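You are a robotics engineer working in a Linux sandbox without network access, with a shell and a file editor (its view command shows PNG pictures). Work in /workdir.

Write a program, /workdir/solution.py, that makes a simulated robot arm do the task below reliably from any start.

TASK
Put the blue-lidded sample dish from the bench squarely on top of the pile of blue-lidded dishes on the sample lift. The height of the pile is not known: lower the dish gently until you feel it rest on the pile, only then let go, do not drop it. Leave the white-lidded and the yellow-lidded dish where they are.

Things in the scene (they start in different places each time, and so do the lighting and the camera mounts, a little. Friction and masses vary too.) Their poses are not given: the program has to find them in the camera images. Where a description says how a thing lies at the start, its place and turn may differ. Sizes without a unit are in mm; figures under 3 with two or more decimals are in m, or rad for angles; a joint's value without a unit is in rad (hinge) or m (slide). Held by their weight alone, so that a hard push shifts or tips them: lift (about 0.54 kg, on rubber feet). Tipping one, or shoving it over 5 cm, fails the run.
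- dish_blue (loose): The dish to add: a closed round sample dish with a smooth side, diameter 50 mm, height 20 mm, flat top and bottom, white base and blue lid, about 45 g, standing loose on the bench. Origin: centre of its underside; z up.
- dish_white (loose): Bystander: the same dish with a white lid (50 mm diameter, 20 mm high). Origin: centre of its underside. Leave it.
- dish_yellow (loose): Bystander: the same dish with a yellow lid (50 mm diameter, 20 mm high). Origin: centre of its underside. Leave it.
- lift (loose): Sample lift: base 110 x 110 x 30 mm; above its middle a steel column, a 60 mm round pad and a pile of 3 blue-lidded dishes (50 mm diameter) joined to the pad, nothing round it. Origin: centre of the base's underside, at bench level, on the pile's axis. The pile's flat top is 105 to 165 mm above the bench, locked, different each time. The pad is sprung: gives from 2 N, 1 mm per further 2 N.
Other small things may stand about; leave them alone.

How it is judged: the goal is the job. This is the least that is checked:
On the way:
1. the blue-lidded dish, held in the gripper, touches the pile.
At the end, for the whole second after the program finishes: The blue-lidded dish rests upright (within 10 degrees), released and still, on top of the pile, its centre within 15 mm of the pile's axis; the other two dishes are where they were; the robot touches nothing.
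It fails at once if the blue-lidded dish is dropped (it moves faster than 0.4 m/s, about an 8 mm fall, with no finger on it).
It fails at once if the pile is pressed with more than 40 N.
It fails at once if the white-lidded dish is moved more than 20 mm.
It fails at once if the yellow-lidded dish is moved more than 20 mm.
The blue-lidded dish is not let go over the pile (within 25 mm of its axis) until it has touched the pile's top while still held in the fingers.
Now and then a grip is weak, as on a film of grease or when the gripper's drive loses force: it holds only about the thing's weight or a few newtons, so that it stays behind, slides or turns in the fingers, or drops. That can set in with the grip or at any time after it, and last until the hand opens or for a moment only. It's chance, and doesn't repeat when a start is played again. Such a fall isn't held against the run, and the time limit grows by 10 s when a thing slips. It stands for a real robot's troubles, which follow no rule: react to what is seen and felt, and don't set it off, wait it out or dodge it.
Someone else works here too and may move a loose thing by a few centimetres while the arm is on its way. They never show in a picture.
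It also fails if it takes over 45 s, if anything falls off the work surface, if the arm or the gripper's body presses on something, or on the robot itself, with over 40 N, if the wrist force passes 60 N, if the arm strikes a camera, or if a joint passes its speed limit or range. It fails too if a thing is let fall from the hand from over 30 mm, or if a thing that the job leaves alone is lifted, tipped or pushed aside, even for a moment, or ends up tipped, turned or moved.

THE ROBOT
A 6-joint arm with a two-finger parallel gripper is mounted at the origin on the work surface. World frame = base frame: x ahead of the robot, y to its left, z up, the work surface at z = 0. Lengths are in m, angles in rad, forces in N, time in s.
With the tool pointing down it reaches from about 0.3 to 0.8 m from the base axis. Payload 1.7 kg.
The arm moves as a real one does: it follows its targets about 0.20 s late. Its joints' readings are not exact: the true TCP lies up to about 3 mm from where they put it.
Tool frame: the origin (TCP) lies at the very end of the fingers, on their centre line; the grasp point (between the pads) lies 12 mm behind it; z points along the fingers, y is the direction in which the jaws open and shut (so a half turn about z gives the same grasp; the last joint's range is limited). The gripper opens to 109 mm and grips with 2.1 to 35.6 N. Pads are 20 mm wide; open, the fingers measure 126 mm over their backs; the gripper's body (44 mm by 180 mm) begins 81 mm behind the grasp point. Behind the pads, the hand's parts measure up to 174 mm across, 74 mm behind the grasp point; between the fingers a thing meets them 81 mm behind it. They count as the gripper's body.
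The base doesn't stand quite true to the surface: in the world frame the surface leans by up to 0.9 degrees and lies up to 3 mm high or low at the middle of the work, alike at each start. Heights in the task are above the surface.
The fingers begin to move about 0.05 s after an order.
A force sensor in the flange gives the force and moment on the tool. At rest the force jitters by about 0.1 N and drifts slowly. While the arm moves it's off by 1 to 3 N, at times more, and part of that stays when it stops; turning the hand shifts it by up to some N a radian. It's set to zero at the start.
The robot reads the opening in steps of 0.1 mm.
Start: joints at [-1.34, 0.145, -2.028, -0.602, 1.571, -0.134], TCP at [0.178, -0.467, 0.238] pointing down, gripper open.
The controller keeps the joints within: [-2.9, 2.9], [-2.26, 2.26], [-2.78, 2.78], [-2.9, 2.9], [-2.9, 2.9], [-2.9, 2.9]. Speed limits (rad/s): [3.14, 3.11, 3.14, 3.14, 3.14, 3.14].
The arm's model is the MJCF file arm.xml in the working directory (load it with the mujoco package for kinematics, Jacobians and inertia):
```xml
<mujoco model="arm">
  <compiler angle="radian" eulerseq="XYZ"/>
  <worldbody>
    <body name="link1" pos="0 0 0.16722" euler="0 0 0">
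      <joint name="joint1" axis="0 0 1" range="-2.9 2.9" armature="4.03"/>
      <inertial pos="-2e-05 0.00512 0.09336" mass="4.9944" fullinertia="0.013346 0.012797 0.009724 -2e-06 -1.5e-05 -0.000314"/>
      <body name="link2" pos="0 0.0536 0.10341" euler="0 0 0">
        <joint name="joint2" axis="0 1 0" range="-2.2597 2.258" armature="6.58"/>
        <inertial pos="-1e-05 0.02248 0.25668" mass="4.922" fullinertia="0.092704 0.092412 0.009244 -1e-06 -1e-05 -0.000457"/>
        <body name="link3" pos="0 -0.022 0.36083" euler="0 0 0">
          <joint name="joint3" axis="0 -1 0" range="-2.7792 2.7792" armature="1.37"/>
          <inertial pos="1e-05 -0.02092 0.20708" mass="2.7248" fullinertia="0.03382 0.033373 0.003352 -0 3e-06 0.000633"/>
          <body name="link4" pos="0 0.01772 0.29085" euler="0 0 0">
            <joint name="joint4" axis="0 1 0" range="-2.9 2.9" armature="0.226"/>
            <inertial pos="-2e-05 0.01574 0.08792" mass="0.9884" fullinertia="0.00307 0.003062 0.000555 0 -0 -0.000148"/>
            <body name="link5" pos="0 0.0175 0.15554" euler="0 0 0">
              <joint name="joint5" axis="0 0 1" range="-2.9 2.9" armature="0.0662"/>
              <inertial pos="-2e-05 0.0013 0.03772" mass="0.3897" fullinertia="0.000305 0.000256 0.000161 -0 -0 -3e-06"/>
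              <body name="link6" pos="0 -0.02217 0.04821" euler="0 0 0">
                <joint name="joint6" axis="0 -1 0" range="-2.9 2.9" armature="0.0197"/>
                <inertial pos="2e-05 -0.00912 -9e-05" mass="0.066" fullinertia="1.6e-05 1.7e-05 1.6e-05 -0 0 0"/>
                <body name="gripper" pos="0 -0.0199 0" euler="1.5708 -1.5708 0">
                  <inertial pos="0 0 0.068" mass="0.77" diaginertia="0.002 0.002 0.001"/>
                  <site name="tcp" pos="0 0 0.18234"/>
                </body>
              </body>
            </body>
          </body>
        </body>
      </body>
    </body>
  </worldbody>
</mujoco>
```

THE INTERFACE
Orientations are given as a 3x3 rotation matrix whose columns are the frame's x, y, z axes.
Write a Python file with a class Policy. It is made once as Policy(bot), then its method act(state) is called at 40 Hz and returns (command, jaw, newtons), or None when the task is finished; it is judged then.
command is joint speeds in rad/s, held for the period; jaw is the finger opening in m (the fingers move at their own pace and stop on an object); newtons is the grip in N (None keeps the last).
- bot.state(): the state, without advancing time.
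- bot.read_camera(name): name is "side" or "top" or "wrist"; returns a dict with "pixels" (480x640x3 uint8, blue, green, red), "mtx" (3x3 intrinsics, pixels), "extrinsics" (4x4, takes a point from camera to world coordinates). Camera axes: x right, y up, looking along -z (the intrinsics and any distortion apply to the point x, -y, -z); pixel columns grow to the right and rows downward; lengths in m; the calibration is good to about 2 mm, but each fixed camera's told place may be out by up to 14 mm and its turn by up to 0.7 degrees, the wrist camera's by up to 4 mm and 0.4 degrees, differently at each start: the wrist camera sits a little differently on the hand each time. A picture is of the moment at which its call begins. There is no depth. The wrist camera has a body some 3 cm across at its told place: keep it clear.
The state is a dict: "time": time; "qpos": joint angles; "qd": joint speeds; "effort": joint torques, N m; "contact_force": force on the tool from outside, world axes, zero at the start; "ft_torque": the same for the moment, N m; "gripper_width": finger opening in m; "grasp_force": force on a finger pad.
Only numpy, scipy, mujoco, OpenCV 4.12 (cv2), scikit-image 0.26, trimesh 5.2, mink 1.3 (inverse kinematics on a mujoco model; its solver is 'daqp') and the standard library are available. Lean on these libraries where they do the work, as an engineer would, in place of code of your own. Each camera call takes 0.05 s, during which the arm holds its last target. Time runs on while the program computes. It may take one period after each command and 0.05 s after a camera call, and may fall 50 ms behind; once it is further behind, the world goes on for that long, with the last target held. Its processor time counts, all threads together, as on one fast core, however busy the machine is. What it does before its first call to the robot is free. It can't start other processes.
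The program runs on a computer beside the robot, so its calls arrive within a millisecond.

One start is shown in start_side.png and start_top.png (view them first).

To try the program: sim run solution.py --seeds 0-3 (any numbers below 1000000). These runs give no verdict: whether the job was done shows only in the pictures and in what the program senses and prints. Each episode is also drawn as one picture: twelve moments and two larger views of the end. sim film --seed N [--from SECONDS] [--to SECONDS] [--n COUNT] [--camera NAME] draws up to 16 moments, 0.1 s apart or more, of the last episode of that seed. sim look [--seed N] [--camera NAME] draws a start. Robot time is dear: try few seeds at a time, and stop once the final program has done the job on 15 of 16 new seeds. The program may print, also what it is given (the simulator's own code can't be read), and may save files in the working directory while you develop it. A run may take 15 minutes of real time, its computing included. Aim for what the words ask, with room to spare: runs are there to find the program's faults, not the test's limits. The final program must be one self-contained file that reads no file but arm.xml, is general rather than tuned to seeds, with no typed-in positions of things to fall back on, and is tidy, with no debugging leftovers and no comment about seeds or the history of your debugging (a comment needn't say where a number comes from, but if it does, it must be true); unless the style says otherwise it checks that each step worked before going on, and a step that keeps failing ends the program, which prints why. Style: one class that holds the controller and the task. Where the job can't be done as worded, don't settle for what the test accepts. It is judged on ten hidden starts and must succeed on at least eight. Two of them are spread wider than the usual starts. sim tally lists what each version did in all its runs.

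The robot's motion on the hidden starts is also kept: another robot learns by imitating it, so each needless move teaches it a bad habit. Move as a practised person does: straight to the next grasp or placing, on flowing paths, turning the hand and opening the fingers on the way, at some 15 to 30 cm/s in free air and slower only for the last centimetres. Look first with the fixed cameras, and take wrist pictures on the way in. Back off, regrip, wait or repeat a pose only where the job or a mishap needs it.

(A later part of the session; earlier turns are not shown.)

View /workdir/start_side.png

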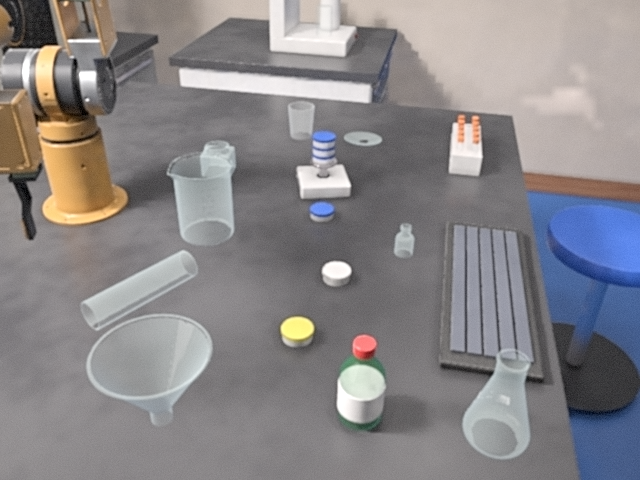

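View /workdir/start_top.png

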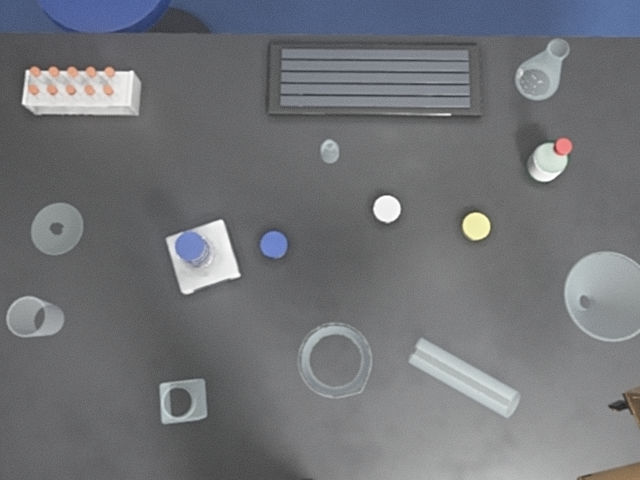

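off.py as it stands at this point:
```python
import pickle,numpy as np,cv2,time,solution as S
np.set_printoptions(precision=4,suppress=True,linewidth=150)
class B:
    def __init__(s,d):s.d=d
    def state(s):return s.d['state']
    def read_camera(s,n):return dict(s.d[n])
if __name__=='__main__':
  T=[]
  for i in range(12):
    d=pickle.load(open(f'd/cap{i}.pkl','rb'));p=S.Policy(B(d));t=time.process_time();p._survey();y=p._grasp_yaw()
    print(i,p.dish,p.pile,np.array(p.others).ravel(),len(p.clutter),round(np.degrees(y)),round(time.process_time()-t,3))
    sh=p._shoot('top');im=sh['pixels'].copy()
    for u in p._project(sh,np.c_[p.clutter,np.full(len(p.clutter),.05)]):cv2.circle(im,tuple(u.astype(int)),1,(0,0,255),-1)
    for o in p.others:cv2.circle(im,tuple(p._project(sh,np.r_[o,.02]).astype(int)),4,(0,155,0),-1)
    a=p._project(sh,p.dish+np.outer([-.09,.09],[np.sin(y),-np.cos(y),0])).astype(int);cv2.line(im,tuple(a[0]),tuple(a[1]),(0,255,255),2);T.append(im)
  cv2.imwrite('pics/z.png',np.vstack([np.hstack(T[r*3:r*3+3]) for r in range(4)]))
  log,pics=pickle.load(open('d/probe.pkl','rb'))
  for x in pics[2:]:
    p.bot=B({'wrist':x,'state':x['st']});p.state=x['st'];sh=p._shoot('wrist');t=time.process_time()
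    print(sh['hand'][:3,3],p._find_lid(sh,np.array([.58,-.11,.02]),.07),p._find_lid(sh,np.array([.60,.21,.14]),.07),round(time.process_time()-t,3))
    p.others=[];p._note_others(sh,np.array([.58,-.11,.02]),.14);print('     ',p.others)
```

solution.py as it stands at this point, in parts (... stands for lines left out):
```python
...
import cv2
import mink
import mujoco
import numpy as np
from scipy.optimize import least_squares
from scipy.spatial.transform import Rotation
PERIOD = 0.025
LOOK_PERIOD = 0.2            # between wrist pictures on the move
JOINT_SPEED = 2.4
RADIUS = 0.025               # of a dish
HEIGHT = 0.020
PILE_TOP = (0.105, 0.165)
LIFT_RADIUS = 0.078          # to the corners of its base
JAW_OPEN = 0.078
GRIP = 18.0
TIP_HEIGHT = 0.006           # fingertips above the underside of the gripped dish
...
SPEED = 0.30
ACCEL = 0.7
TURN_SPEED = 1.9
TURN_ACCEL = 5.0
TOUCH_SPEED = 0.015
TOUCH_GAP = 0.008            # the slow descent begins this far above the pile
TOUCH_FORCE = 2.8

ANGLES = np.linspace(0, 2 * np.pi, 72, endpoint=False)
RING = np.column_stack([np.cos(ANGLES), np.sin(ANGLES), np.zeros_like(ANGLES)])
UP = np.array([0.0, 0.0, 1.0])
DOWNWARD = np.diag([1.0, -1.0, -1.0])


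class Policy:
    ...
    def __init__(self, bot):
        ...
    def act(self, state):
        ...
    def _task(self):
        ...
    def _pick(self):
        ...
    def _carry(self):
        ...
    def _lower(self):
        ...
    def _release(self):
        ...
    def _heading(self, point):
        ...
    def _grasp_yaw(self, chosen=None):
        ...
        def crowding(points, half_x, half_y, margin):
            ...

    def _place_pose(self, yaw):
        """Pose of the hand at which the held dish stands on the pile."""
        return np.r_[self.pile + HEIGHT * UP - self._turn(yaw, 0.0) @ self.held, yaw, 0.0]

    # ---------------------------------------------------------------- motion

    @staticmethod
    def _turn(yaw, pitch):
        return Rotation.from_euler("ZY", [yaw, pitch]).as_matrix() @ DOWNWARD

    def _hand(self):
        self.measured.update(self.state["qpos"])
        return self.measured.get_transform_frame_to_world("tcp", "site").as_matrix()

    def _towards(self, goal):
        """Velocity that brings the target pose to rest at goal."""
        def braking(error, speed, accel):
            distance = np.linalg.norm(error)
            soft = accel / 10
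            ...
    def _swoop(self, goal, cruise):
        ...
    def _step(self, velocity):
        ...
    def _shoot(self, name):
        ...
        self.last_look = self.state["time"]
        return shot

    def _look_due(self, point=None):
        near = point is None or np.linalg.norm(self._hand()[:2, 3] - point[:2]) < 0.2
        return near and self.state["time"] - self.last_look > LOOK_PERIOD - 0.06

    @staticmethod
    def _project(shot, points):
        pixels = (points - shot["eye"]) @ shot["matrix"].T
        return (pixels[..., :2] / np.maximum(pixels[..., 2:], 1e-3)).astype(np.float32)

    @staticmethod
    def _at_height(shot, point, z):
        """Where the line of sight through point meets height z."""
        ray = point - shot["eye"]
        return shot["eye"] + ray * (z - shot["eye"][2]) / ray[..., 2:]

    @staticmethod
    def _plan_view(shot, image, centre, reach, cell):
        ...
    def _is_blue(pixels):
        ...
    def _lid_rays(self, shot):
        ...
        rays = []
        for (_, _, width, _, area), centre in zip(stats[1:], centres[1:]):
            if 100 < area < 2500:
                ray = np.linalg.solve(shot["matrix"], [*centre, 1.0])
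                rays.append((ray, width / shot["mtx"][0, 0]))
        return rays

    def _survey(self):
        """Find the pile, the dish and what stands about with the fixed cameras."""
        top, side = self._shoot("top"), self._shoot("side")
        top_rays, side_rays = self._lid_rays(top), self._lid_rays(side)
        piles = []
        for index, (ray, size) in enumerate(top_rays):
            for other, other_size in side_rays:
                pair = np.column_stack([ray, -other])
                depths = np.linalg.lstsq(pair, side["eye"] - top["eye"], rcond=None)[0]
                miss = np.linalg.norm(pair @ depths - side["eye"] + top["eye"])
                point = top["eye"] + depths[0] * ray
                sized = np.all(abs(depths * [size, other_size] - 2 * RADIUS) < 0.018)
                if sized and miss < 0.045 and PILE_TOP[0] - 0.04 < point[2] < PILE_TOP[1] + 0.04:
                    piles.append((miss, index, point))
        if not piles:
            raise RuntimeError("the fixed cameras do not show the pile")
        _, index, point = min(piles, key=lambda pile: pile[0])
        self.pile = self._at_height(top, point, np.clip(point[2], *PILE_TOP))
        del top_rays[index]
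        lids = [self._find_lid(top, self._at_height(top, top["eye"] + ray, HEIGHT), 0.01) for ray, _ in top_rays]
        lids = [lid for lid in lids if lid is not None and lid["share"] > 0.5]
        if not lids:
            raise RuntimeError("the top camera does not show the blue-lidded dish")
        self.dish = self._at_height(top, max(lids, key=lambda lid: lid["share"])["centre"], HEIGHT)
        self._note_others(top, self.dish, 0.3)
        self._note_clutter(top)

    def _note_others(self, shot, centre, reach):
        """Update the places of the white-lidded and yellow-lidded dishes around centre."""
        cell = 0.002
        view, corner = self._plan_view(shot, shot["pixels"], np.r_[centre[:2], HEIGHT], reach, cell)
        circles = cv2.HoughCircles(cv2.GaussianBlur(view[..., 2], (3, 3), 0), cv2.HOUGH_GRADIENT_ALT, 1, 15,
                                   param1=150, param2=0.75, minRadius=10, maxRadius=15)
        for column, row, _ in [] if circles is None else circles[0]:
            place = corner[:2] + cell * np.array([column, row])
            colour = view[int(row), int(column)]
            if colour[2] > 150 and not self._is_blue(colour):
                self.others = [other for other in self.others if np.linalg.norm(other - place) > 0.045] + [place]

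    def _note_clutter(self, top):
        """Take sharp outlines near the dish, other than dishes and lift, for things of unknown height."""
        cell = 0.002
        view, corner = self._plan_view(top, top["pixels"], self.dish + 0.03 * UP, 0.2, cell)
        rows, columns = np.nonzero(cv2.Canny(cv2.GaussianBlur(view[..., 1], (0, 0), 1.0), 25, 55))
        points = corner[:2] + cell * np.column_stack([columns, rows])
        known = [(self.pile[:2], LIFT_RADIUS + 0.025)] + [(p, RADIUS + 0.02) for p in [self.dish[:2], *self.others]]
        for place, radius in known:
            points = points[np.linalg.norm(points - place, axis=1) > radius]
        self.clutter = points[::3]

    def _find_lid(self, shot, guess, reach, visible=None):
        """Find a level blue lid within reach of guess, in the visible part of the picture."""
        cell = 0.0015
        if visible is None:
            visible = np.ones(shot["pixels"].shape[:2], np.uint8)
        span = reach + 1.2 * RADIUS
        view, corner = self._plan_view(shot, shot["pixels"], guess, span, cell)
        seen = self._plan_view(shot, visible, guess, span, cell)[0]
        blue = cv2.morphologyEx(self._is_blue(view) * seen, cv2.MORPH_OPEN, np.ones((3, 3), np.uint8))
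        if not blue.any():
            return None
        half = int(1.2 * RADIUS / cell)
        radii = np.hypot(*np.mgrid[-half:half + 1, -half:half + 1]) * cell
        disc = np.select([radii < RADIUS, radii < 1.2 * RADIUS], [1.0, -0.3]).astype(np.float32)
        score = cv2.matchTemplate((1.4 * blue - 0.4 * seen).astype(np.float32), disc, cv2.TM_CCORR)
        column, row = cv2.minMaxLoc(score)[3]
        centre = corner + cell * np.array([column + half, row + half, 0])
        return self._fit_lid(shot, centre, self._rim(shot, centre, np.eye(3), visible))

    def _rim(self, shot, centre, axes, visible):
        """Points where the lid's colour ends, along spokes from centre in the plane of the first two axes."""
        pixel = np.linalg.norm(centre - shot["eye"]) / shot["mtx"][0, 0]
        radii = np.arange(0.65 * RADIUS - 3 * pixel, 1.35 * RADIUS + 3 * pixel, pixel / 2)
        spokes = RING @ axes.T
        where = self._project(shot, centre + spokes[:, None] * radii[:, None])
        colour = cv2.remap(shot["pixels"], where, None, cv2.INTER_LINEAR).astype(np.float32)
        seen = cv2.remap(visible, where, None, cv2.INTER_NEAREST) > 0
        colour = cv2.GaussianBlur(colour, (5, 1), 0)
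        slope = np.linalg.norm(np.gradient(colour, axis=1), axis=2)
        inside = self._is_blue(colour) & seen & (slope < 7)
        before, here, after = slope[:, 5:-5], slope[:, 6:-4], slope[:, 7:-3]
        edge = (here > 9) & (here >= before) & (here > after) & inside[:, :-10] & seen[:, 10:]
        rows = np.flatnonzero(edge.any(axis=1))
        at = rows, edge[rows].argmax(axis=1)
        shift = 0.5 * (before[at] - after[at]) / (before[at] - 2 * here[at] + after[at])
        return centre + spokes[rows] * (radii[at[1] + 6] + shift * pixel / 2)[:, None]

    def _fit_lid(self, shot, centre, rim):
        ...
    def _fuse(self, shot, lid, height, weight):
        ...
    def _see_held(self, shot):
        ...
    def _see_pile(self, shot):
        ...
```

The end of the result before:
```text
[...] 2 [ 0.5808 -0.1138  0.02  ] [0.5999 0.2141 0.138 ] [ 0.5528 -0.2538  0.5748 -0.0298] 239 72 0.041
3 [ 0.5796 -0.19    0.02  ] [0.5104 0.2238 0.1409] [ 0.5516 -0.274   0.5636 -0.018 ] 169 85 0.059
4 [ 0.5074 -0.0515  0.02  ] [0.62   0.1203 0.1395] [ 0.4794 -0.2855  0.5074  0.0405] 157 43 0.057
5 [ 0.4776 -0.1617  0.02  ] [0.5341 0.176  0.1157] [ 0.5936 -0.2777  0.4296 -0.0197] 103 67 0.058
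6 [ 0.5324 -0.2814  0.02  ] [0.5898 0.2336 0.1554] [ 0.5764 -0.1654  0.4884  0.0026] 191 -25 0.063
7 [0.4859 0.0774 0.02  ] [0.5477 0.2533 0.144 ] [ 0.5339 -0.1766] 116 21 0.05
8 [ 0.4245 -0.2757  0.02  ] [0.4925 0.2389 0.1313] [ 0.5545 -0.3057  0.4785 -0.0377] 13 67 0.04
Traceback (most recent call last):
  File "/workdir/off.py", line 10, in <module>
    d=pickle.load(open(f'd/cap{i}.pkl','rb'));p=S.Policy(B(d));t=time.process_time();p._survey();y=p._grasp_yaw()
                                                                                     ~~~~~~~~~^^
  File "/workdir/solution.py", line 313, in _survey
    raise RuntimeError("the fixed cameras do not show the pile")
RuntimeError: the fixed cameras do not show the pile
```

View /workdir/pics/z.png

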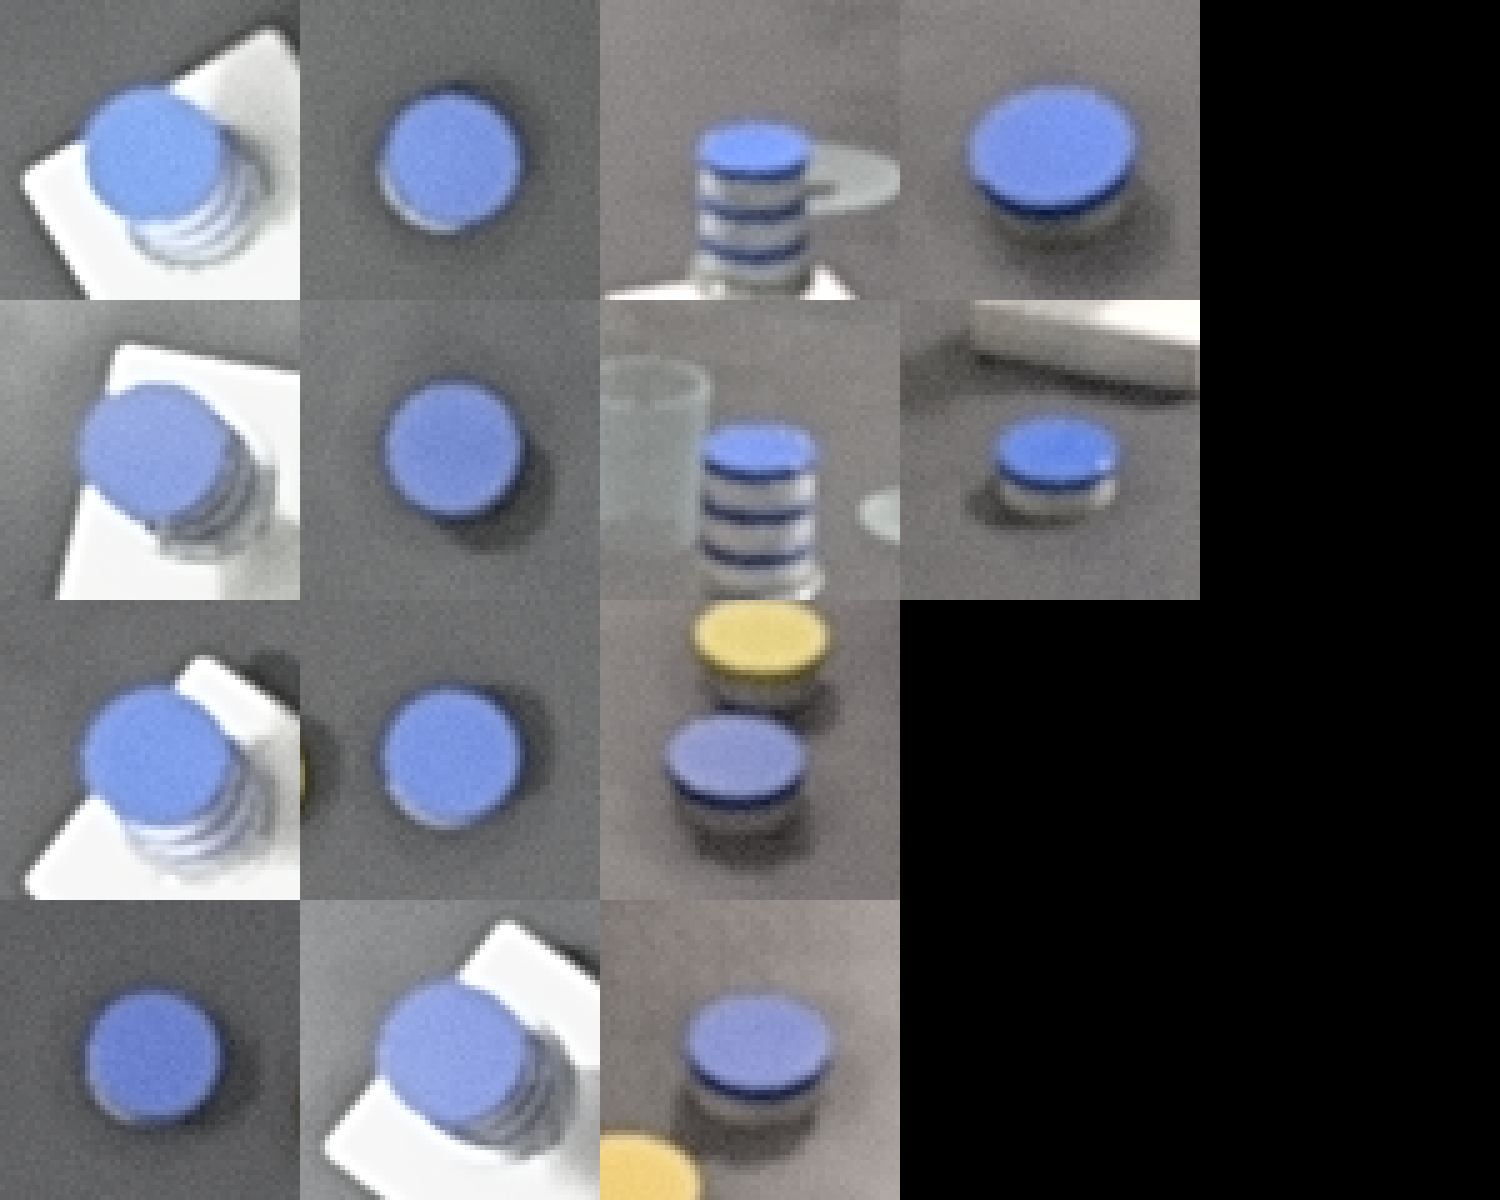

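```bash
cd /workdir; cat > a3.py <<'E'
from off import *
T=[]
for i in range(12):
    d=pickle.load(open(f'd/cap{i}.pkl','rb'));im=d['side']['pixels'];f=cv2.blur(im,(3,3)).astype(float)
    r=(f[...,0]-f[...,2])/(f[...,0]+10)
    c=im[100:400,230:430];T.append(np.vstack([c,cv2.applyColorMap(np.clip(r[100:400,230:430]*500,0,255).astype(np.uint8),cv2.COLORMAP_JET)]))
    m=r[100:200,280:430]>.1;print(i,np.median(f[100:200,280:430][m],0),np.percentile(r[100:200,280:430][m],[30,50,80]), np.percentile(r[200:330,60:260],[50,99,100]))
cv2.imwrite('pics/z.png',np.vstack([np.hstack(T[:6]),np.hstack(T[6:])]))
E
python a3.py
```

View /workdir/pics/z.png

```text
0 [155. 131. 125.] [0.1733 0.2419 0.4214] [-0.0309  0.0172  0.0359]
1 [158. 133. 127.] [0.1648 0.2242 0.4005] [-0.0252  0.0373  0.0449]
2 [103.  85.  85.] [0.161  0.2057 0.269 ] [-0.05   -0.0079  0.    ]
3 [165. 126. 121.] [0.1507 0.1786 0.2365] [-0.0667 -0.0068  0.0148]
4 [129. 104. 100.] [0.176  0.2361 0.318 ] [-0.0382  0.0073  0.0163]
5 [184. 142. 123.] [0.1715 0.2266 0.4572] [-0.0517 -0.0048  0.0063]
6 [164. 130. 121.] [0.1545 0.2043 0.4065] [-0.0365  0.0247  0.0355]
7 [182. 141. 126.] [0.1611 0.2236 0.422 ] [-0.0164  0.0419  0.0526]
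8 [189. 149. 134.] [0.1407 0.2238 0.3846] [-0.0385  0.4483  0.4882]
9 [181.5 150.5 146. ] [0.1349 0.1814 0.2204] [-0.0559 -0.0087  0.    ]
10 [203. 164. 145.] [0.1673 0.2223 0.3944] [-0.032   0.0226  0.0326]
11 [144.5 117.  113. ] [0.1609 0.2321 0.4072] [-0.0405 -0.0053  0.0065]
```

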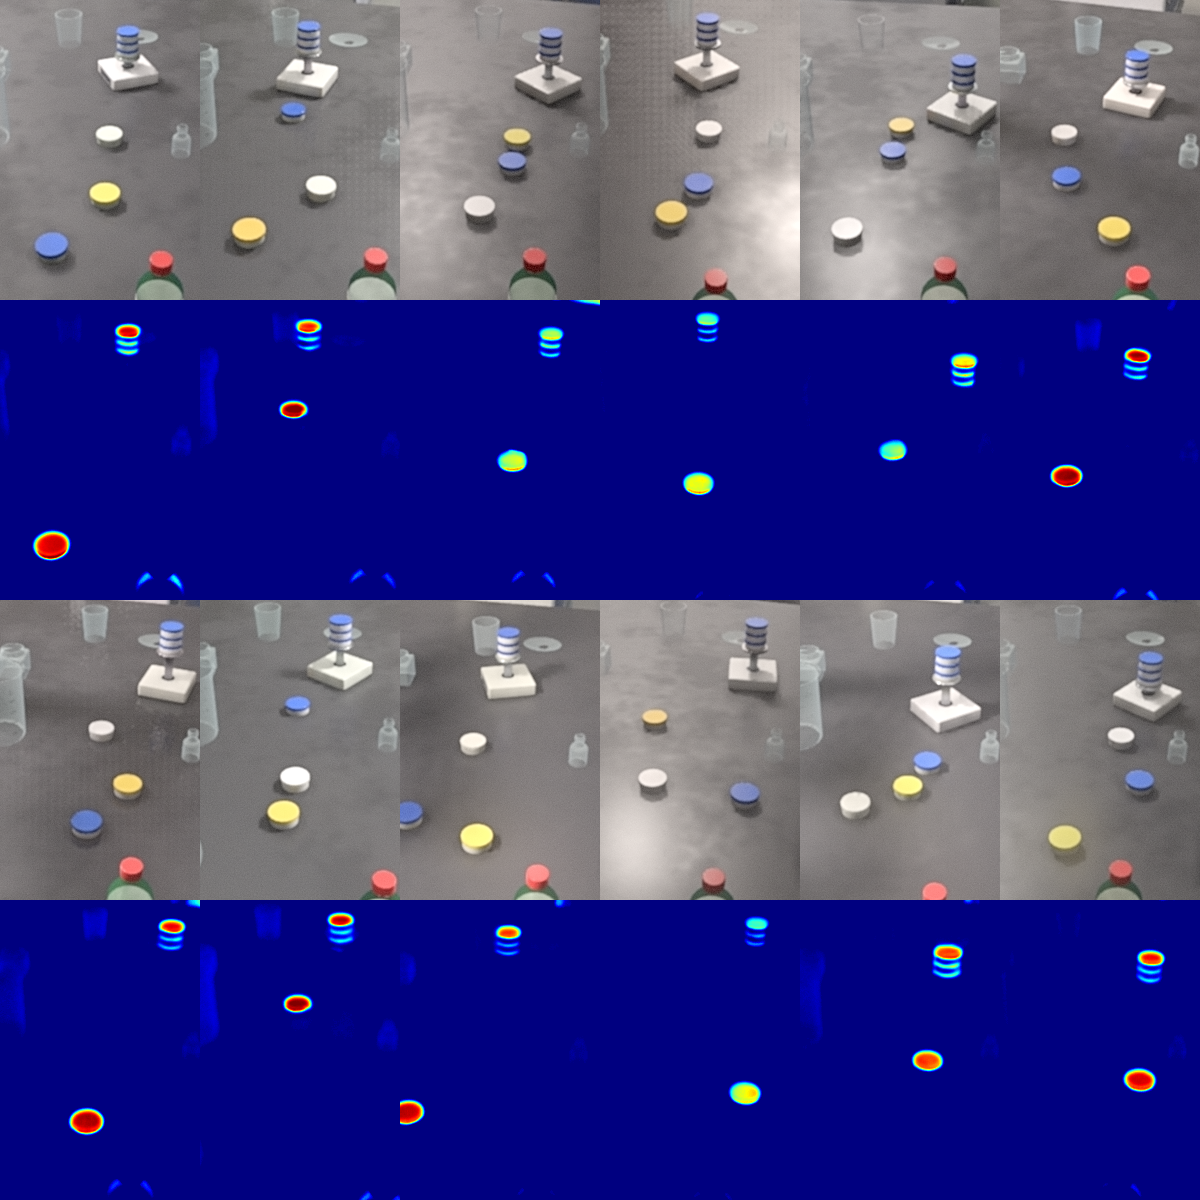

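```bash
cd /workdir; cat > ed.py <<'E'
import re
def method(s,name,new):
    m=re.search(r'    (@staticmethod\n    )?def '+name+r'\(.*?(?=\n\n    (def |@|# ---)|\Z)',s,re.S)
    assert m,name
    return s[:m.start()]+new.strip('\n')+s[m.end():]
def rep(s,a,b):
    assert s.count(a)==1,(a,s.count(a));return s.replace(a,b)
E
cat > e1.py <<'E'
from ed import *
s=open('solution.py').read()
s=method(s,'_is_blue','''
    @staticmethod
    def _blueness(pixels):
        """About 0 on grey things, 0.4 on a blue lid, and less where glare pales the lid."""
        blue, green, red = (pixels[..., i].astype(np.float32) for i in range(3))
        return np.minimum(blue - red, 1.6 * (blue - green)) / (blue + 20)
''')
s=s.replace('self._is_blue(colour) & seen','(self._blueness(colour) > PALE_BLUE) & seen').replace('not self._is_blue(colour)','self._blueness(colour) < PALE_BLUE')
s=rep(s,'''        blue = cv2.morphologyEx(self._is_blue(view) * seen, cv2.MORPH_OPEN, np.ones((3, 3), np.uint8))
''','''        blue = np.clip(self._blueness(view) / PALE_BLUE - 0.7, 0, 2) * seen
        blue = cv2.morphologyEx(blue, cv2.MORPH_OPEN, np.ones((3, 3), np.uint8))
''')
s=rep(s,"(1.4 * blue - 0.4 * seen)","(blue - 0.4 * seen)")
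s=rep(s,"ANGLES = np","PALE_BLUE = 0.08             # least blueness of a lid\n\nANGLES = np")
s=method(s,'_lid_rays','''
    def _blue_patches(self, shot):
        """Lines of sight to the solid blue patches of about a lid's size."""
        blueness = self._blueness(cv2.blur(shot["pixels"], (3, 3)))
        found = []
        for level in (3 * PALE_BLUE, 1.8 * PALE_BLUE, PALE_BLUE):
            mask = cv2.morphologyEx((blueness > level).astype(np.uint8), cv2.MORPH_OPEN, np.ones((7, 7), np.uint8))
            for outline in cv2.findContours(mask, cv2.RETR_EXTERNAL, cv2.CHAIN_APPROX_SIMPLE)[0]:
                column, row, width, height = cv2.boundingRect(outline)
                centre = np.array([column + (width - 1) / 2, row + (height - 1) / 2, 1.0])
                if 16 < width < 55 and height < 60 and all(np.linalg.norm(centre - c) > 16 for c in found):
                    found.append(centre)
        return [np.linalg.solve(shot["matrix"], centre) for centre in found]

    def _top_lids(self, top):
        """The blue lids in the top camera's picture, roundest first."""
        lids = [self._find_lid(top, self._at_height(top, top["eye"] + ray, 0.07), 0.015)
                for ray in self._blue_patches(top)]
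        return sorted((lid for lid in lids if lid and lid["share"] > 0.35), key=lambda lid: -lid["share"])
''')
s=method(s,'_survey','''
    def _survey(self):
        """Find the pile, the dish and what stands about with the fixed cameras."""
        for _ in range(3):
            top = self._shoot("top")
            lids = [lid["centre"] for lid in self._top_lids(top)[:2]]
            if len(lids) == 2:
                break
        else:
            raise RuntimeError("the top camera does not show both the blue-lidded dish and the pile")
        side = self._shoot("side")
        rays = self._blue_patches(side)
        dish, pile = sorted((self._triangulate(top, lid, side, rays) for lid in lids), key=lambda lid: lid[2])
        self.dish = self._at_height(top, dish, HEIGHT)
        self.pile = self._at_height(top, pile, np.clip(pile[2], *PILE_TOP))
        self._note_others(top, self.dish, 0.2)
        self._note_clutter(top)

    @staticmethod
    def _triangulate(top, lid, side, rays):
        """Correct the range of a lid in the top picture by the side camera's ray that meets it best, if one does."""
        best, least = lid, np.inf
        for ray in rays:
            pair = np.column_stack([lid - top["eye"], -ray])
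            depths = np.linalg.lstsq(pair, side["eye"] - top["eye"], rcond=None)[0]
            miss = np.linalg.norm(pair @ depths + top["eye"] - side["eye"])
            point = top["eye"] + depths[0] * pair[:, 0]
            shift = abs(point[2] - lid[2])
            if miss < 0.045 and shift < 0.07 and miss + shift < least:
                best, least = point, miss + shift
        return best
''')
open('solution.py','w').write(s)
E
python e1.py; sed -i "s/    sh=p._shoot('top');/    print('   ',p._top_lids(p._shoot('top')));sh=p._shoot('top');/" off.py; python off.py | sed 's/np.float64//g;s/array//g'
```

View /workdir/pics/z.png

```text
0 [ 0.5034 -0.3151  0.02  ] [0.5304 0.2838 0.105 ] [ 0.5594 -0.1771] 178 74 0.033
    [{'centre': ([ 0.503 , -0.3147,  0.0215]), 'share': (0.875)}, {'centre': ([0.5379, 0.2917, 0.0778]), 'share': (0.6666666666666666)}]
1 [0.478  0.0675 0.02  ] [0.4792 0.2281 0.1268] [] 169 14 0.029
    [{'centre': ([0.478 , 0.0675, 0.0199]), 'share': (1.0)}, {'centre': ([0.4871, 0.2372, 0.0875]), 'share': (0.8055555555555556)}]
2 [ 0.5809 -0.1139  0.02  ] [0.6004 0.2148 0.1409] [ 0.5529 -0.2539  0.5749 -0.0299] 238 72 0.031
    [{'centre': ([0.6117, 0.2234, 0.1061]), 'share': (0.8888888888888888)}, {'centre': ([ 0.5797, -0.1136,  0.0242]), 'share': (0.8194444444444444)}]
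3 [ 0.5796 -0.1899  0.02  ] [0.5119 0.2251 0.1437] [ 0.5516 -0.2739  0.5636 -0.0179] 171 125 0.028
    [{'centre': ([0.5204, 0.2329, 0.1086]), 'share': (0.9027777777777778)}, {'centre': ([ 0.5755, -0.1875,  0.0354]), 'share': (0.8611111111111112)}]
4 [ 0.5073 -0.0515  0.02  ] [0.6214 0.122  0.1397] [0.5073 0.0405] 161 43 0.03
    [{'centre': ([ 0.5048, -0.0511,  0.0319]), 'share': (0.9722222222222222)}, {'centre': ([0.6397, 0.1278, 0.0915]), 'share': (0.6111111111111112)}]
5 [ 0.4776 -0.1617  0.02  ] [0.5354 0.1772 0.117 ] [ 0.5936 -0.2797  0.4296 -0.0197] 103 67 0.031
    [{'centre': ([ 0.4756, -0.1603,  0.032 ]), 'share': (0.9861111111111112)}, {'centre': ([0.5439, 0.1844, 0.0817]), 'share': (0.9027777777777778)}]
6 [ 0.5324 -0.2814  0.02  ] [0.5893 0.2339 0.1567] [ 0.5764 -0.1654] 193 115 0.043
    [{'centre': ([ 0.5394, -0.2875, -0.0086]), 'share': (0.9722222222222222)}, {'centre': ([0.5909, 0.2352, 0.1519]), 'share': (0.7916666666666666)}]
7 [0.4859 0.0774 0.02  ] [0.5494 0.2543 0.1461] [] 119 21 0.03
    [{'centre': ([0.4867, 0.0778, 0.0163]), 'share': (1.0)}, {'centre': ([0.5615, 0.2658, 0.106 ]), 'share': (0.9166666666666666)}]
8 [ 0.4245 -0.2757  0.02  ] [0.4927 0.2394 0.1327] [ 0.5545 -0.3057] 13 67 0.028
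    [{'centre': ([ 0.4238, -0.2742,  0.0269]), 'share': (0.9722222222222222)}, {'centre': ([0.4942, 0.2412, 0.1253]), 'share': (0.8888888888888888)}]
9 [ 0.6667 -0.1683  0.02  ] [0.6089 0.2759 0.1556] [ 0.5007 -0.1703] 592 46 0.03
    [{'centre': ([0.6196, 0.2852, 0.1234]), 'share': (0.9027777777777778)}, {'centre': ([ 0.6644, -0.1674,  0.0265]), 'share': (0.8611111111111112)}]
10 [ 0.5601 -0.0875  0.02  ] [0.5604 0.1138 0.1524] [ 0.5421 -0.1715  0.4641 -0.2395] 295 74 0.039
    [{'centre': ([ 0.5538, -0.0864,  0.0431]), 'share': (0.875)}, {'centre': ([0.5644, 0.1157, 0.1388]), 'share': (0.8194444444444444)}]
11 [ 0.6303 -0.1359  0.02  ] [0.5895 0.1554 0.131 ] [ 0.5683 -0.0059  0.5423 -0.3139] 559 42 0.044
    [{'centre': ([ 0.6261, -0.1347,  0.0341]), 'share': (0.8611111111111112)}, {'centre': ([0.6033, 0.1643, 0.0829]), 'share': (0.7777777777777778)}]
[ 0.5818 -0.1154  0.221 ] {'centre': ([ 0.567 , -0.1088,  0.0173]), 'share': (0.9861111111111112)} None 0.008
      [([ 0.56 , -0.026]), ([ 0.544, -0.248])]
[ 0.5818 -0.1153  0.2208] {'centre': ([ 0.567 , -0.1088,  0.0176]), 'share': (0.9861111111111112)} None 0.006
      [([ 0.56 , -0.026]), ([ 0.544, -0.248])]
[ 0.5833 -0.1158  0.215 ] {'centre': ([ 0.5669, -0.1089,  0.0175]), 'share': (1.0)} None 0.006
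      [([ 0.56 , -0.026]), ([ 0.544, -0.248])]
[ 0.5832 -0.1157  0.1844] {'centre': ([ 0.5668, -0.109 ,  0.0175]), 'share': (0.9861111111111112)} None 0.006
      [([ 0.56 , -0.026]), ([ 0.544, -0.248])]
[ 0.5833 -0.1158  0.1358] {'centre': ([ 0.5668, -0.1092,  0.0179]), 'share': (0.9861111111111112)} None 0.006
      [([ 0.56 , -0.026])]
[ 0.5826 -0.1155  0.087 ] {'centre': ([ 0.5667, -0.1095,  0.0185]), 'share': (0.9861111111111112)} None 0.007
      [([ 0.558, -0.024])]
[ 0.582  -0.1153  0.0578] {'centre': ([ 0.5667, -0.1096,  0.019 ]), 'share': (0.9861111111111112)} None 0.007
      [([ 0.56 , -0.026])]
[ 0.5821 -0.1154  0.0509] {'centre': ([ 0.5667, -0.1097,  0.0191]), 'share': (1.0)} None 0.007
      [([ 0.558, -0.024])]
[ 0.5813 -0.1151  0.2301] {'centre': ([ 0.567 , -0.1088,  0.0172]), 'share': (1.0)} None 0.007
      [([ 0.56 , -0.026]), ([ 0.544, -0.246])]
[ 0.5811 -0.1151  0.238 ] {'centre': ([ 0.567 , -0.1087,  0.0172]), 'share': (1.0)} None 0.007
      [([ 0.56 , -0.026])]
[ 0.5819 -0.1114  0.2399] {'centre': ([ 0.5671, -0.1089,  0.0177]), 'share': (1.0)} None 0.007
      [([ 0.56 , -0.026]), ([ 0.544, -0.248])]
[ 0.5847 -0.0946  0.2428] {'centre': ([ 0.5672, -0.1093,  0.0176]), 'share': (1.0)} None 0.007
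      [([ 0.56 , -0.026]), ([ 0.544, -0.248])]
[ 0.5854 -0.0588  0.2408] {'centre': ([ 0.5677, -0.1101,  0.0185]), 'share': (0.9861111111111112)} None 0.009
      [([ 0.56 , -0.026]), ([ 0.542, -0.248])]
[ 0.588  -0.0079  0.2406] {'centre': ([ 0.568, -0.111,  0.018]), 'share': (1.0)} None 0.009
      [([ 0.56 , -0.026])]
[0.5922 0.0519 0.2435] {'centre': ([ 0.5682, -0.1125,  0.0166]), 'share': (0.9861111111111112)} None 0.01
      [([ 0.562, -0.028])]
[0.5959 0.1117 0.2432] None {'centre': ([0.5833, 0.221 , 0.1311]), 'share': (0.5972222222222222)} 0.009
      [([ 0.562, -0.028])]
[0.5994 0.1622 0.2429] None {'centre': ([0.5832, 0.2202, 0.1287]), 'share': (0.7638888888888888)} 0.007
      [([ 0.564, -0.028])]
[0.6024 0.1964 0.241 ] None {'centre': ([0.5834, 0.219 , 0.1287]), 'share': (0.8611111111111112)} 0.007
      []
[0.6036 0.2126 0.2409] None {'centre': ([0.5837, 0.2184, 0.1288]), 'share': (0.8472222222222222)} 0.007
      []
[0.6039 0.2168 0.241 ] None {'centre': ([0.5838, 0.2179, 0.1297]), 'share': (0.8611111111111112)} 0.007
      []
[0.6042 0.2169 0.1919] None {'centre': ([0.5835, 0.2181, 0.1296]), 'share': (0.875)} 0.007
      []
```

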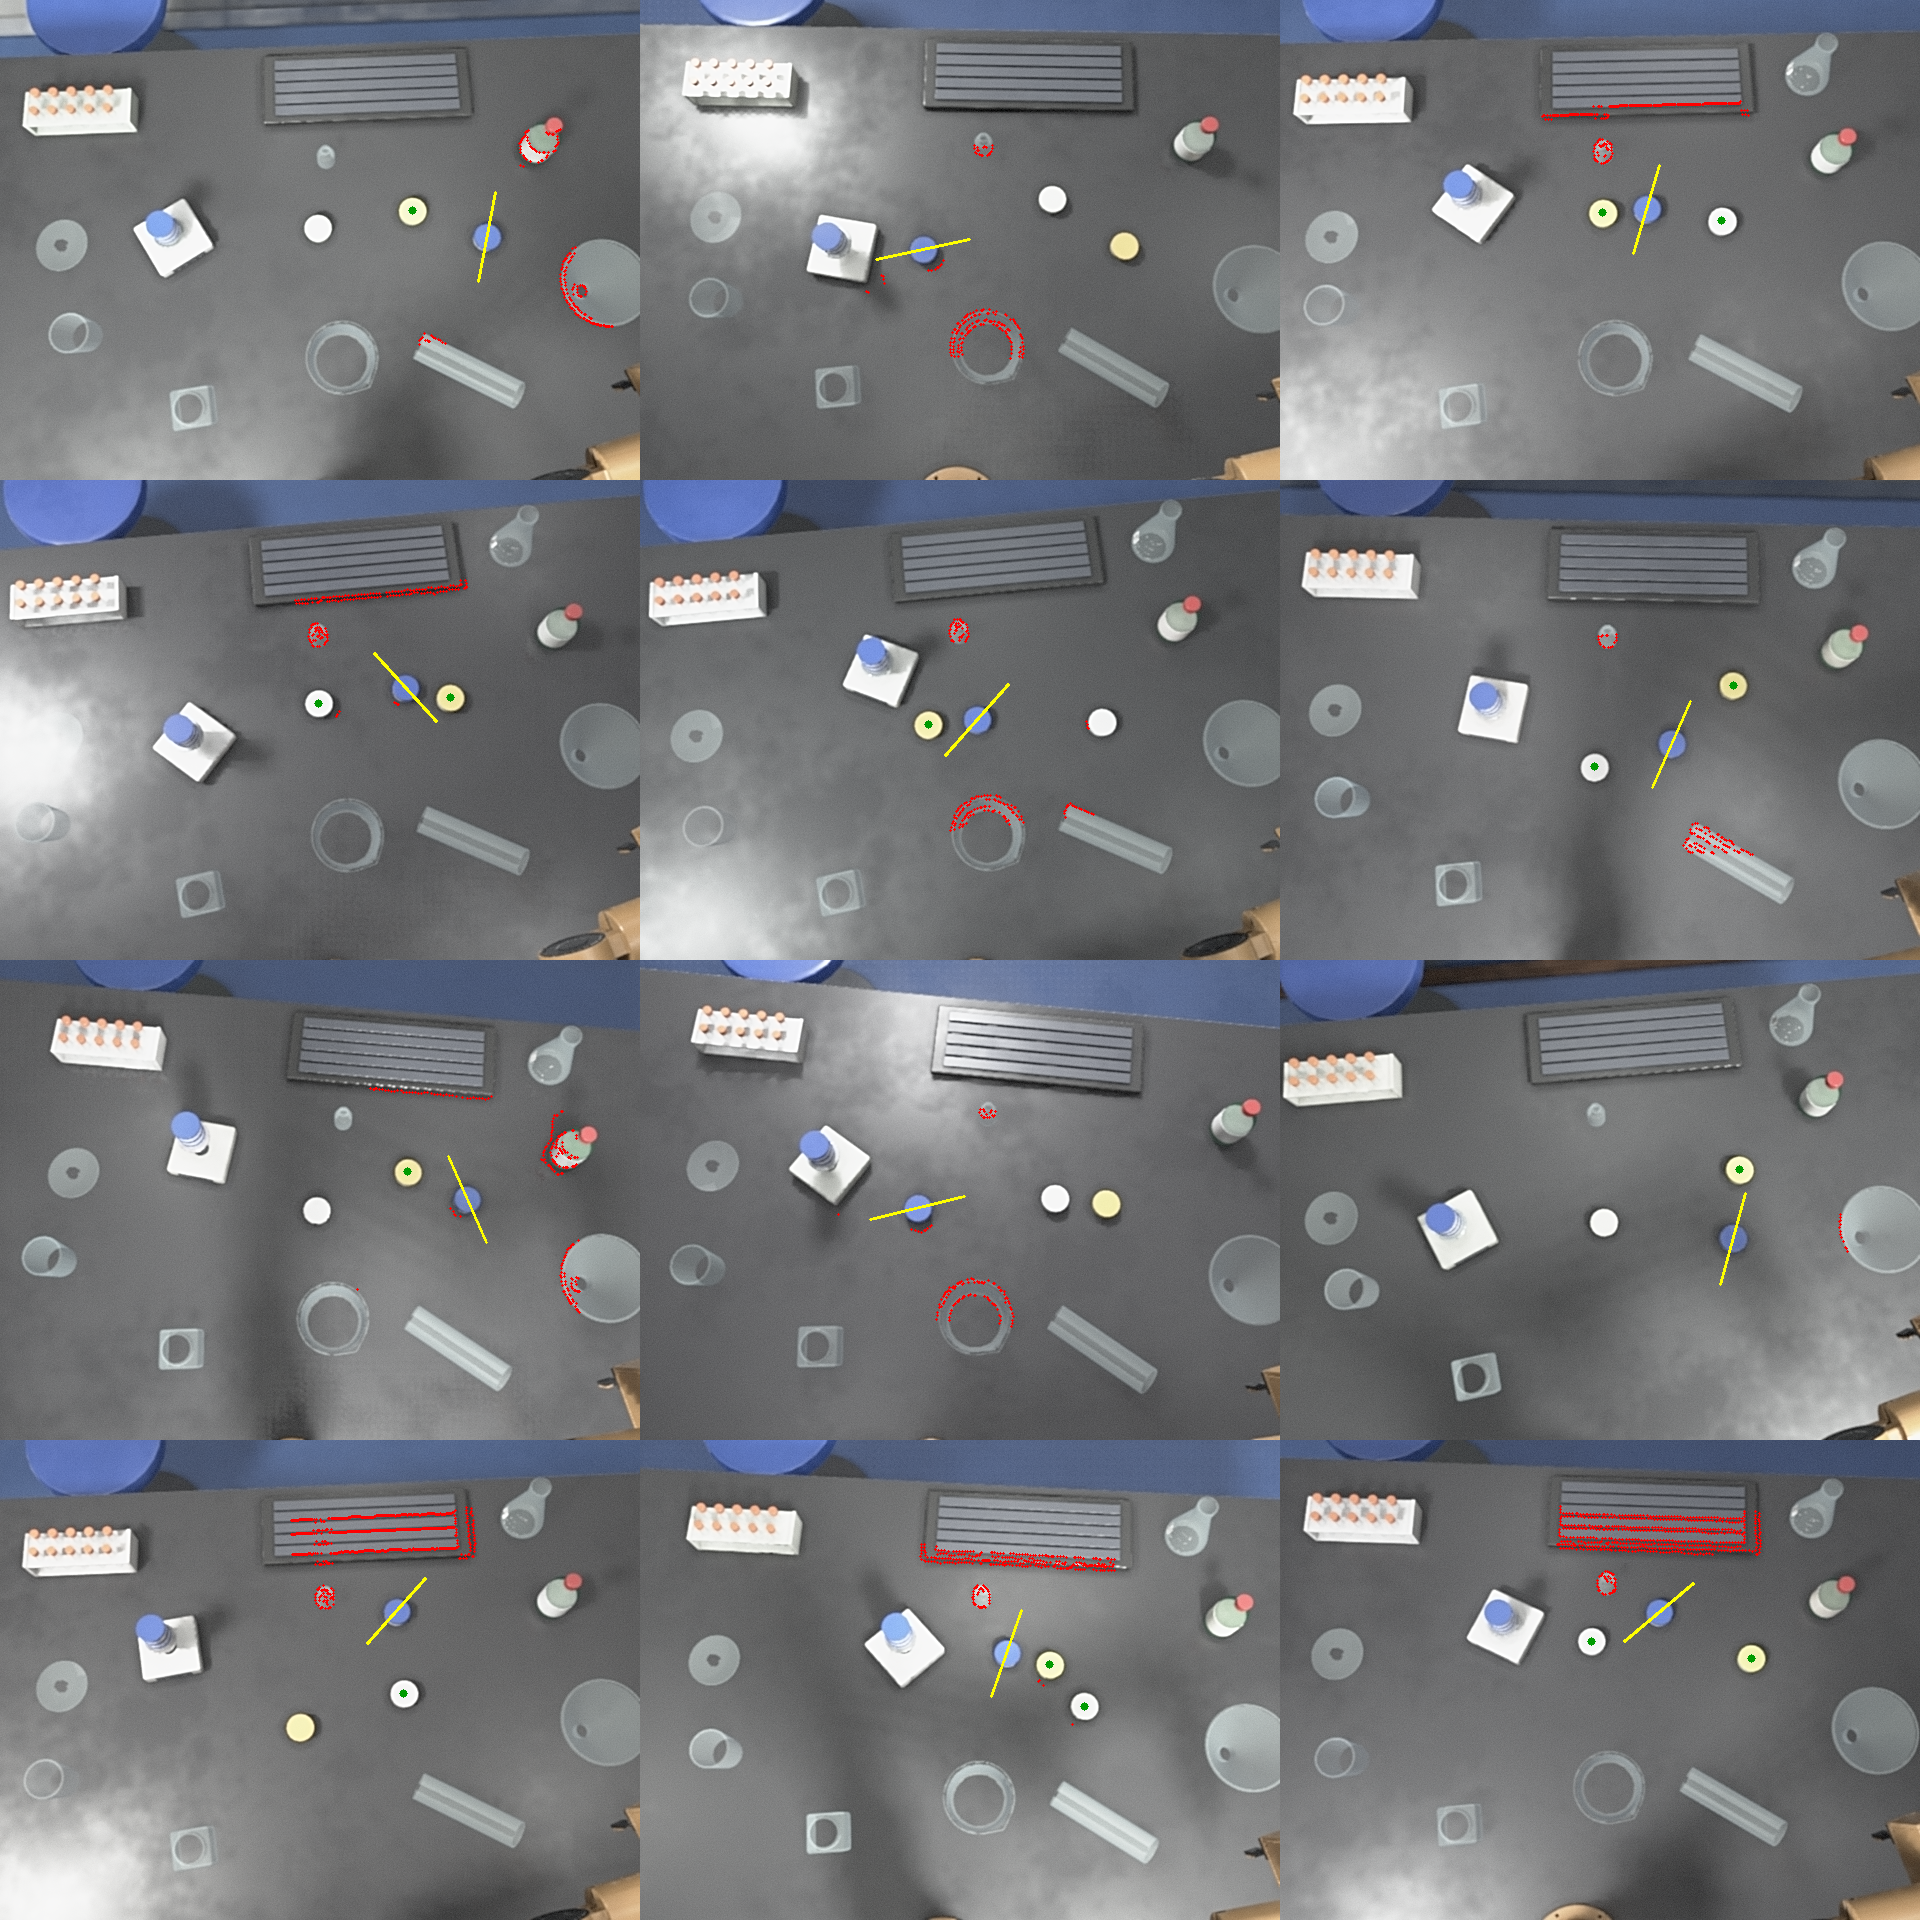

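```bash
cd /workdir; sed -i 's/(p, RADIUS + 0.02)/(p, RADIUS + 0.035)/; s/LIFT_RADIUS + 0.025)\]/LIFT_RADIUS + 0.035)]/' solution.py
cat > wrap.txt <<'E'

import pickle, time as _t
_P=Policy
class Policy(_P):
    def __init__(s,bot):
        s.L=[];s.I=[];super().__init__(bot)
    def _shoot(s,name):
        st=s.state;x=super()._shoot(name);s.I.append((name,st,x));return x
    def phase(s):
        g=s.script;n=[]
        while g is not None and g.gi_frame is not None: n.append(g.gi_code.co_name);g=g.gi_yieldfrom
        return '/'.join(n[1:])
    def act(s,st):
        t=_t.process_time();r=super().act(st);c=lambda x:None if x is None else np.array(x)
        s.L.append(dict(st=st,ph=s.phase(),pose=s.pose.copy(),tcp=s._hand()[:3,3],dish=c(s.dish),pile=c(s.pile),held=c(s.held),tilt=getattr(s,'tilt',0),cpu=_t.process_time()-t,n=len(s.I)))
        if len(s.L)==1: s.tag='%d'%(int(s.I[0][2]['eye'][0]*1e7)%100000);print('tag',s.tag)
        if len(s.L)==1 or s.L[-1]['ph']!=s.L[-2]['ph']:
            l=s.L[-1];f=lambda x:None if x is None else (x*1e3).round(1)
            print('%.2f'%st['time'],l['ph'],'tcp',f(l['tcp']),'yaw %.0f'%np.degrees(s.pose[3]),'dish',f(l['dish']),'pile',f(l['pile']),'held',f(l['held']),'tilt %.1f'%np.degrees(l['tilt']),'w %.1f g %.1f fz %.1f'%(st['gripper_width']*1e3,st['grasp_force'],st['contact_force'][2]))
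        if r is None: pickle.dump((s.L,s.I),open(f'd/r{s.tag}.pkl','wb'))
        return r
E
cat > go.sh <<'E'
cat solution.py wrap.txt $2 > dbg.py; sim run dbg.py --seeds $1
E
cat > show.py <<'E'
import pickle,sys,numpy as np,cv2
np.set_printoptions(precision=1,suppress=True,linewidth=220)
L,I=pickle.load(open(f'd/r{sys.argv[1]}.pkl','rb'));a,b,k=float(sys.argv[2]),float(sys.argv[3]),int(sys.argv[4])
f=lambda x:None if x is None else x*1e3
for i,l in enumerate(L):
    s=l['st']
    if a<=s['time']<=b and i%k==0:print('%.2f'%s['time'],l['ph'][-7:],f(l['tcp']),'z*%.1f'%(l['pose'][2]*1e3),'v%.0f'%(1e3*np.linalg.norm(l['tcp']-L[i-1]['tcp'])/(s['time']-L[i-1]['st']['time'])),'y%.0f'%np.degrees(l['pose'][3]),f(l['dish'] if 'pick' in l['ph'] else l['pile']),f(l['held']),'t%.0f'%np.degrees(l['tilt']),s['contact_force'],'w%.1f g%.1f'%(s['gripper_width']*1e3,s['grasp_force']))
print('cpu',max(l['cpu'] for l in L))
T=[cv2.putText(cv2.resize(x['pixels'],(400,300),interpolation=cv2.INTER_AREA),'%.2f'%st['time'],(5,20),0,.7,(0,255,255),2) for n,st,x in I if a<=st['time']<=b][:35]
if T:
    T+=[T[0]*0]*(-len(T)%5);cv2.imwrite('pics/z.png',np.vstack([np.hstack(T[i:i+5]) for i in range(0,len(T),5)]))
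E
sh go.sh 0-3
```

```text
seed 0: ran (10.37 s, 0.05 s of it while the program computed)
  peaks (forces smoothed over 0.04 s; joint_speed as a share of its limit): {'wrist_N': 5.41, 'joint_speed': 0.4}
  printed:
    tag 33912
    0.00 _pick tcp [ 178.3 -466.6  237.7] yaw -69 dish [ 581.  -113.9   20. ] pile [600.4 214.9 140.9] held None tilt 0.0 w 108.7 g 0.0 fz 0.0
    3.88 _carry tcp [ 570.5 -117.     8.6] yaw 72 dish [ 569.7 -116.8   21.5] pile [600.4 214.9 140.9] held [  0.4   0.6 -13.9] tilt 0.0 w 49.7 g 12.6 fz 0.2
    6.75 _lower tcp [586.1 210.7 153.9] yaw 72 dish [ 569.7 -116.8   21.5] pile [586.3 210.4 131.2] held [ -0.3   1.  -12.3] tilt 0.0 w 49.5 g 18.0 fz -0.1
    7.92 _release tcp [586.6 211.2 140.6] yaw 72 dish [ 569.7 -116.8   21.5] pile [586.3 210.4 131.2] held [ -0.2   1.  -12.5] tilt 0.0 w 49.5 g 18.0 fz 5.5
    8.93  tcp [585.6 211.  199.2] yaw 72 dish [ 569.7 -116.8   21.5] pile [586.3 210.4 131.2] held [ -0.2   1.  -12.5] tilt 0.0 w 78.0 g 0.0 fz 0.1
seed 1: ran (11.07 s)
  peaks (forces smoothed over 0.04 s; joint_speed as a share of its limit): {'wrist_N': 4.42, 'joint_speed': 0.42}
  printed:
    tag 60063
    0.00 _pick tcp [ 178.3 -466.6  237.7] yaw -69 dish [ 503.3 -315.2   20. ] pile [530.3 283.9 105. ] held None tilt 0.0 w 108.7 g 0.0 fz 0.0
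    3.38 _carry tcp [ 509.2 -336.5   11.5] yaw 74 dish [ 508.4 -335.9   24. ] pile [530.3 283.9 105. ] held [  0.4  -3.1 -13. ] tilt 0.0 w 49.7 g 12.1 fz 1.6
    7.38 _lower tcp [534.5 261.7 136.7] yaw 74 dish [ 508.4 -335.9   24. ] pile [530.6 262.3 113.3] held [ -0.2  -2.9 -12.1] tilt 0.0 w 49.5 g 18.0 fz 0.2
    8.68 _release tcp [534.6 262.  121.9] yaw 74 dish [ 508.4 -335.9   24. ] pile [530.6 262.3 113.3] held [ -0.3  -3.  -12.2] tilt 0.0 w 49.5 g 18.0 fz 4.9
    9.68  tcp [533.6 261.6 180.4] yaw 74 dish [ 508.4 -335.9   24. ] pile [530.6 262.3 113.3] held [ -0.3  -3.  -12.2] tilt 0.0 w 78.0 g 0.0 fz -0.3
seed 2: ran (10.65 s)
  peaks (forces smoothed over 0.04 s; joint_speed as a share of its limit): {'wrist_N': 3.48, 'joint_speed': 0.42}; upsets: ['dish_blue was moved 19 mm at 1.9 s']
  printed:
    tag 44636
    0.00 _pick tcp [ 178.3 -466.6  237.7] yaw -69 dish [ 579.6 -190.    20. ] pile [512.  225.1 143.7] held None tilt 0.0 w 108.7 g 0.0 fz 0.0
    3.77 _carry tcp [ 580.8 -203.2    8.6] yaw 85 dish [ 579.8 -203.    21.2] pile [512.  225.1 143.7] held [  0.4   0.3 -13.5] tilt 0.0 w 49.7 g 12.7 fz 1.3
    7.10 _lower tcp [495.  216.2 164.7] yaw 85 dish [ 579.8 -203.    21.2] pile [495.  215.3 138.6] held [-0.8  0.7 -8.9] tilt 0.0 w 49.4 g 18.0 fz -0.0
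    8.25 _release tcp [495.4 216.5 151.4] yaw 85 dish [ 579.8 -203.    21.2] pile [495.  215.3 138.6] held [-0.5  0.7 -9.3] tilt 0.0 w 49.4 g 18.0 fz 4.0
    9.25  tcp [494.4 216.2 209.6] yaw 85 dish [ 579.8 -203.    21.2] pile [495.  215.3 138.6] held [-0.5  0.7 -9.3] tilt 0.0 w 78.0 g 0.0 fz -0.7
seed 3: ran (10.2 s)
  peaks (forces smoothed over 0.04 s; joint_speed as a share of its limit): {'wrist_N': 4.24, 'joint_speed': 0.42}; upsets: ['dish_blue was moved 25 mm at 1.9 s']
  printed:
    tag 65618
    0.00 _pick tcp [ 178.3 -466.6  237.7] yaw -69 dish [477.9  67.4  20. ] pile [479.4 227.7 127. ] held None tilt 0.0 w 108.7 g 0.0 fz 0.0
    4.25 _carry tcp [463.7  95.8   4.8] yaw 127 dish [462.8  95.8  17.6] pile [479.4 227.7 127. ] held [  0.7   0.2 -13.7] tilt 0.0 w 49.7 g 13.5 fz 0.9
    6.60 _lower tcp [475.1 227.6 160.3] yaw 127 dish [462.8  95.8  17.6] pile [474.2 228.1 137.4] held [  0.3   0.1 -13.2] tilt 0.0 w 49.5 g 18.0 fz 0.3
    7.80 _release tcp [475.4 228.  145.7] yaw 127 dish [462.8  95.8  17.6] pile [474.2 228.1 137.4] held [  0.4   0.1 -13.3] tilt 0.0 w 49.5 g 18.0 fz 3.9
    8.80  tcp [474.3 227.7 204. ] yaw 127 dish [462.8  95.8  17.6] pile [474.2 228.1 137.4] held [  0.4   0.1 -13.3] tilt 0.0 w 78.0 g 0.0 fz -0.7
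seed 0 drawn, picture: /workdir/pics/film_17_0.png
seed 1 drawn, picture: /workdir/pics/film_17_1.png
seed 2 drawn, picture: /workdir/pics/film_17_2.png
seed 3 drawn, picture: /workdir/pics/film_17_3.png
4 run
```

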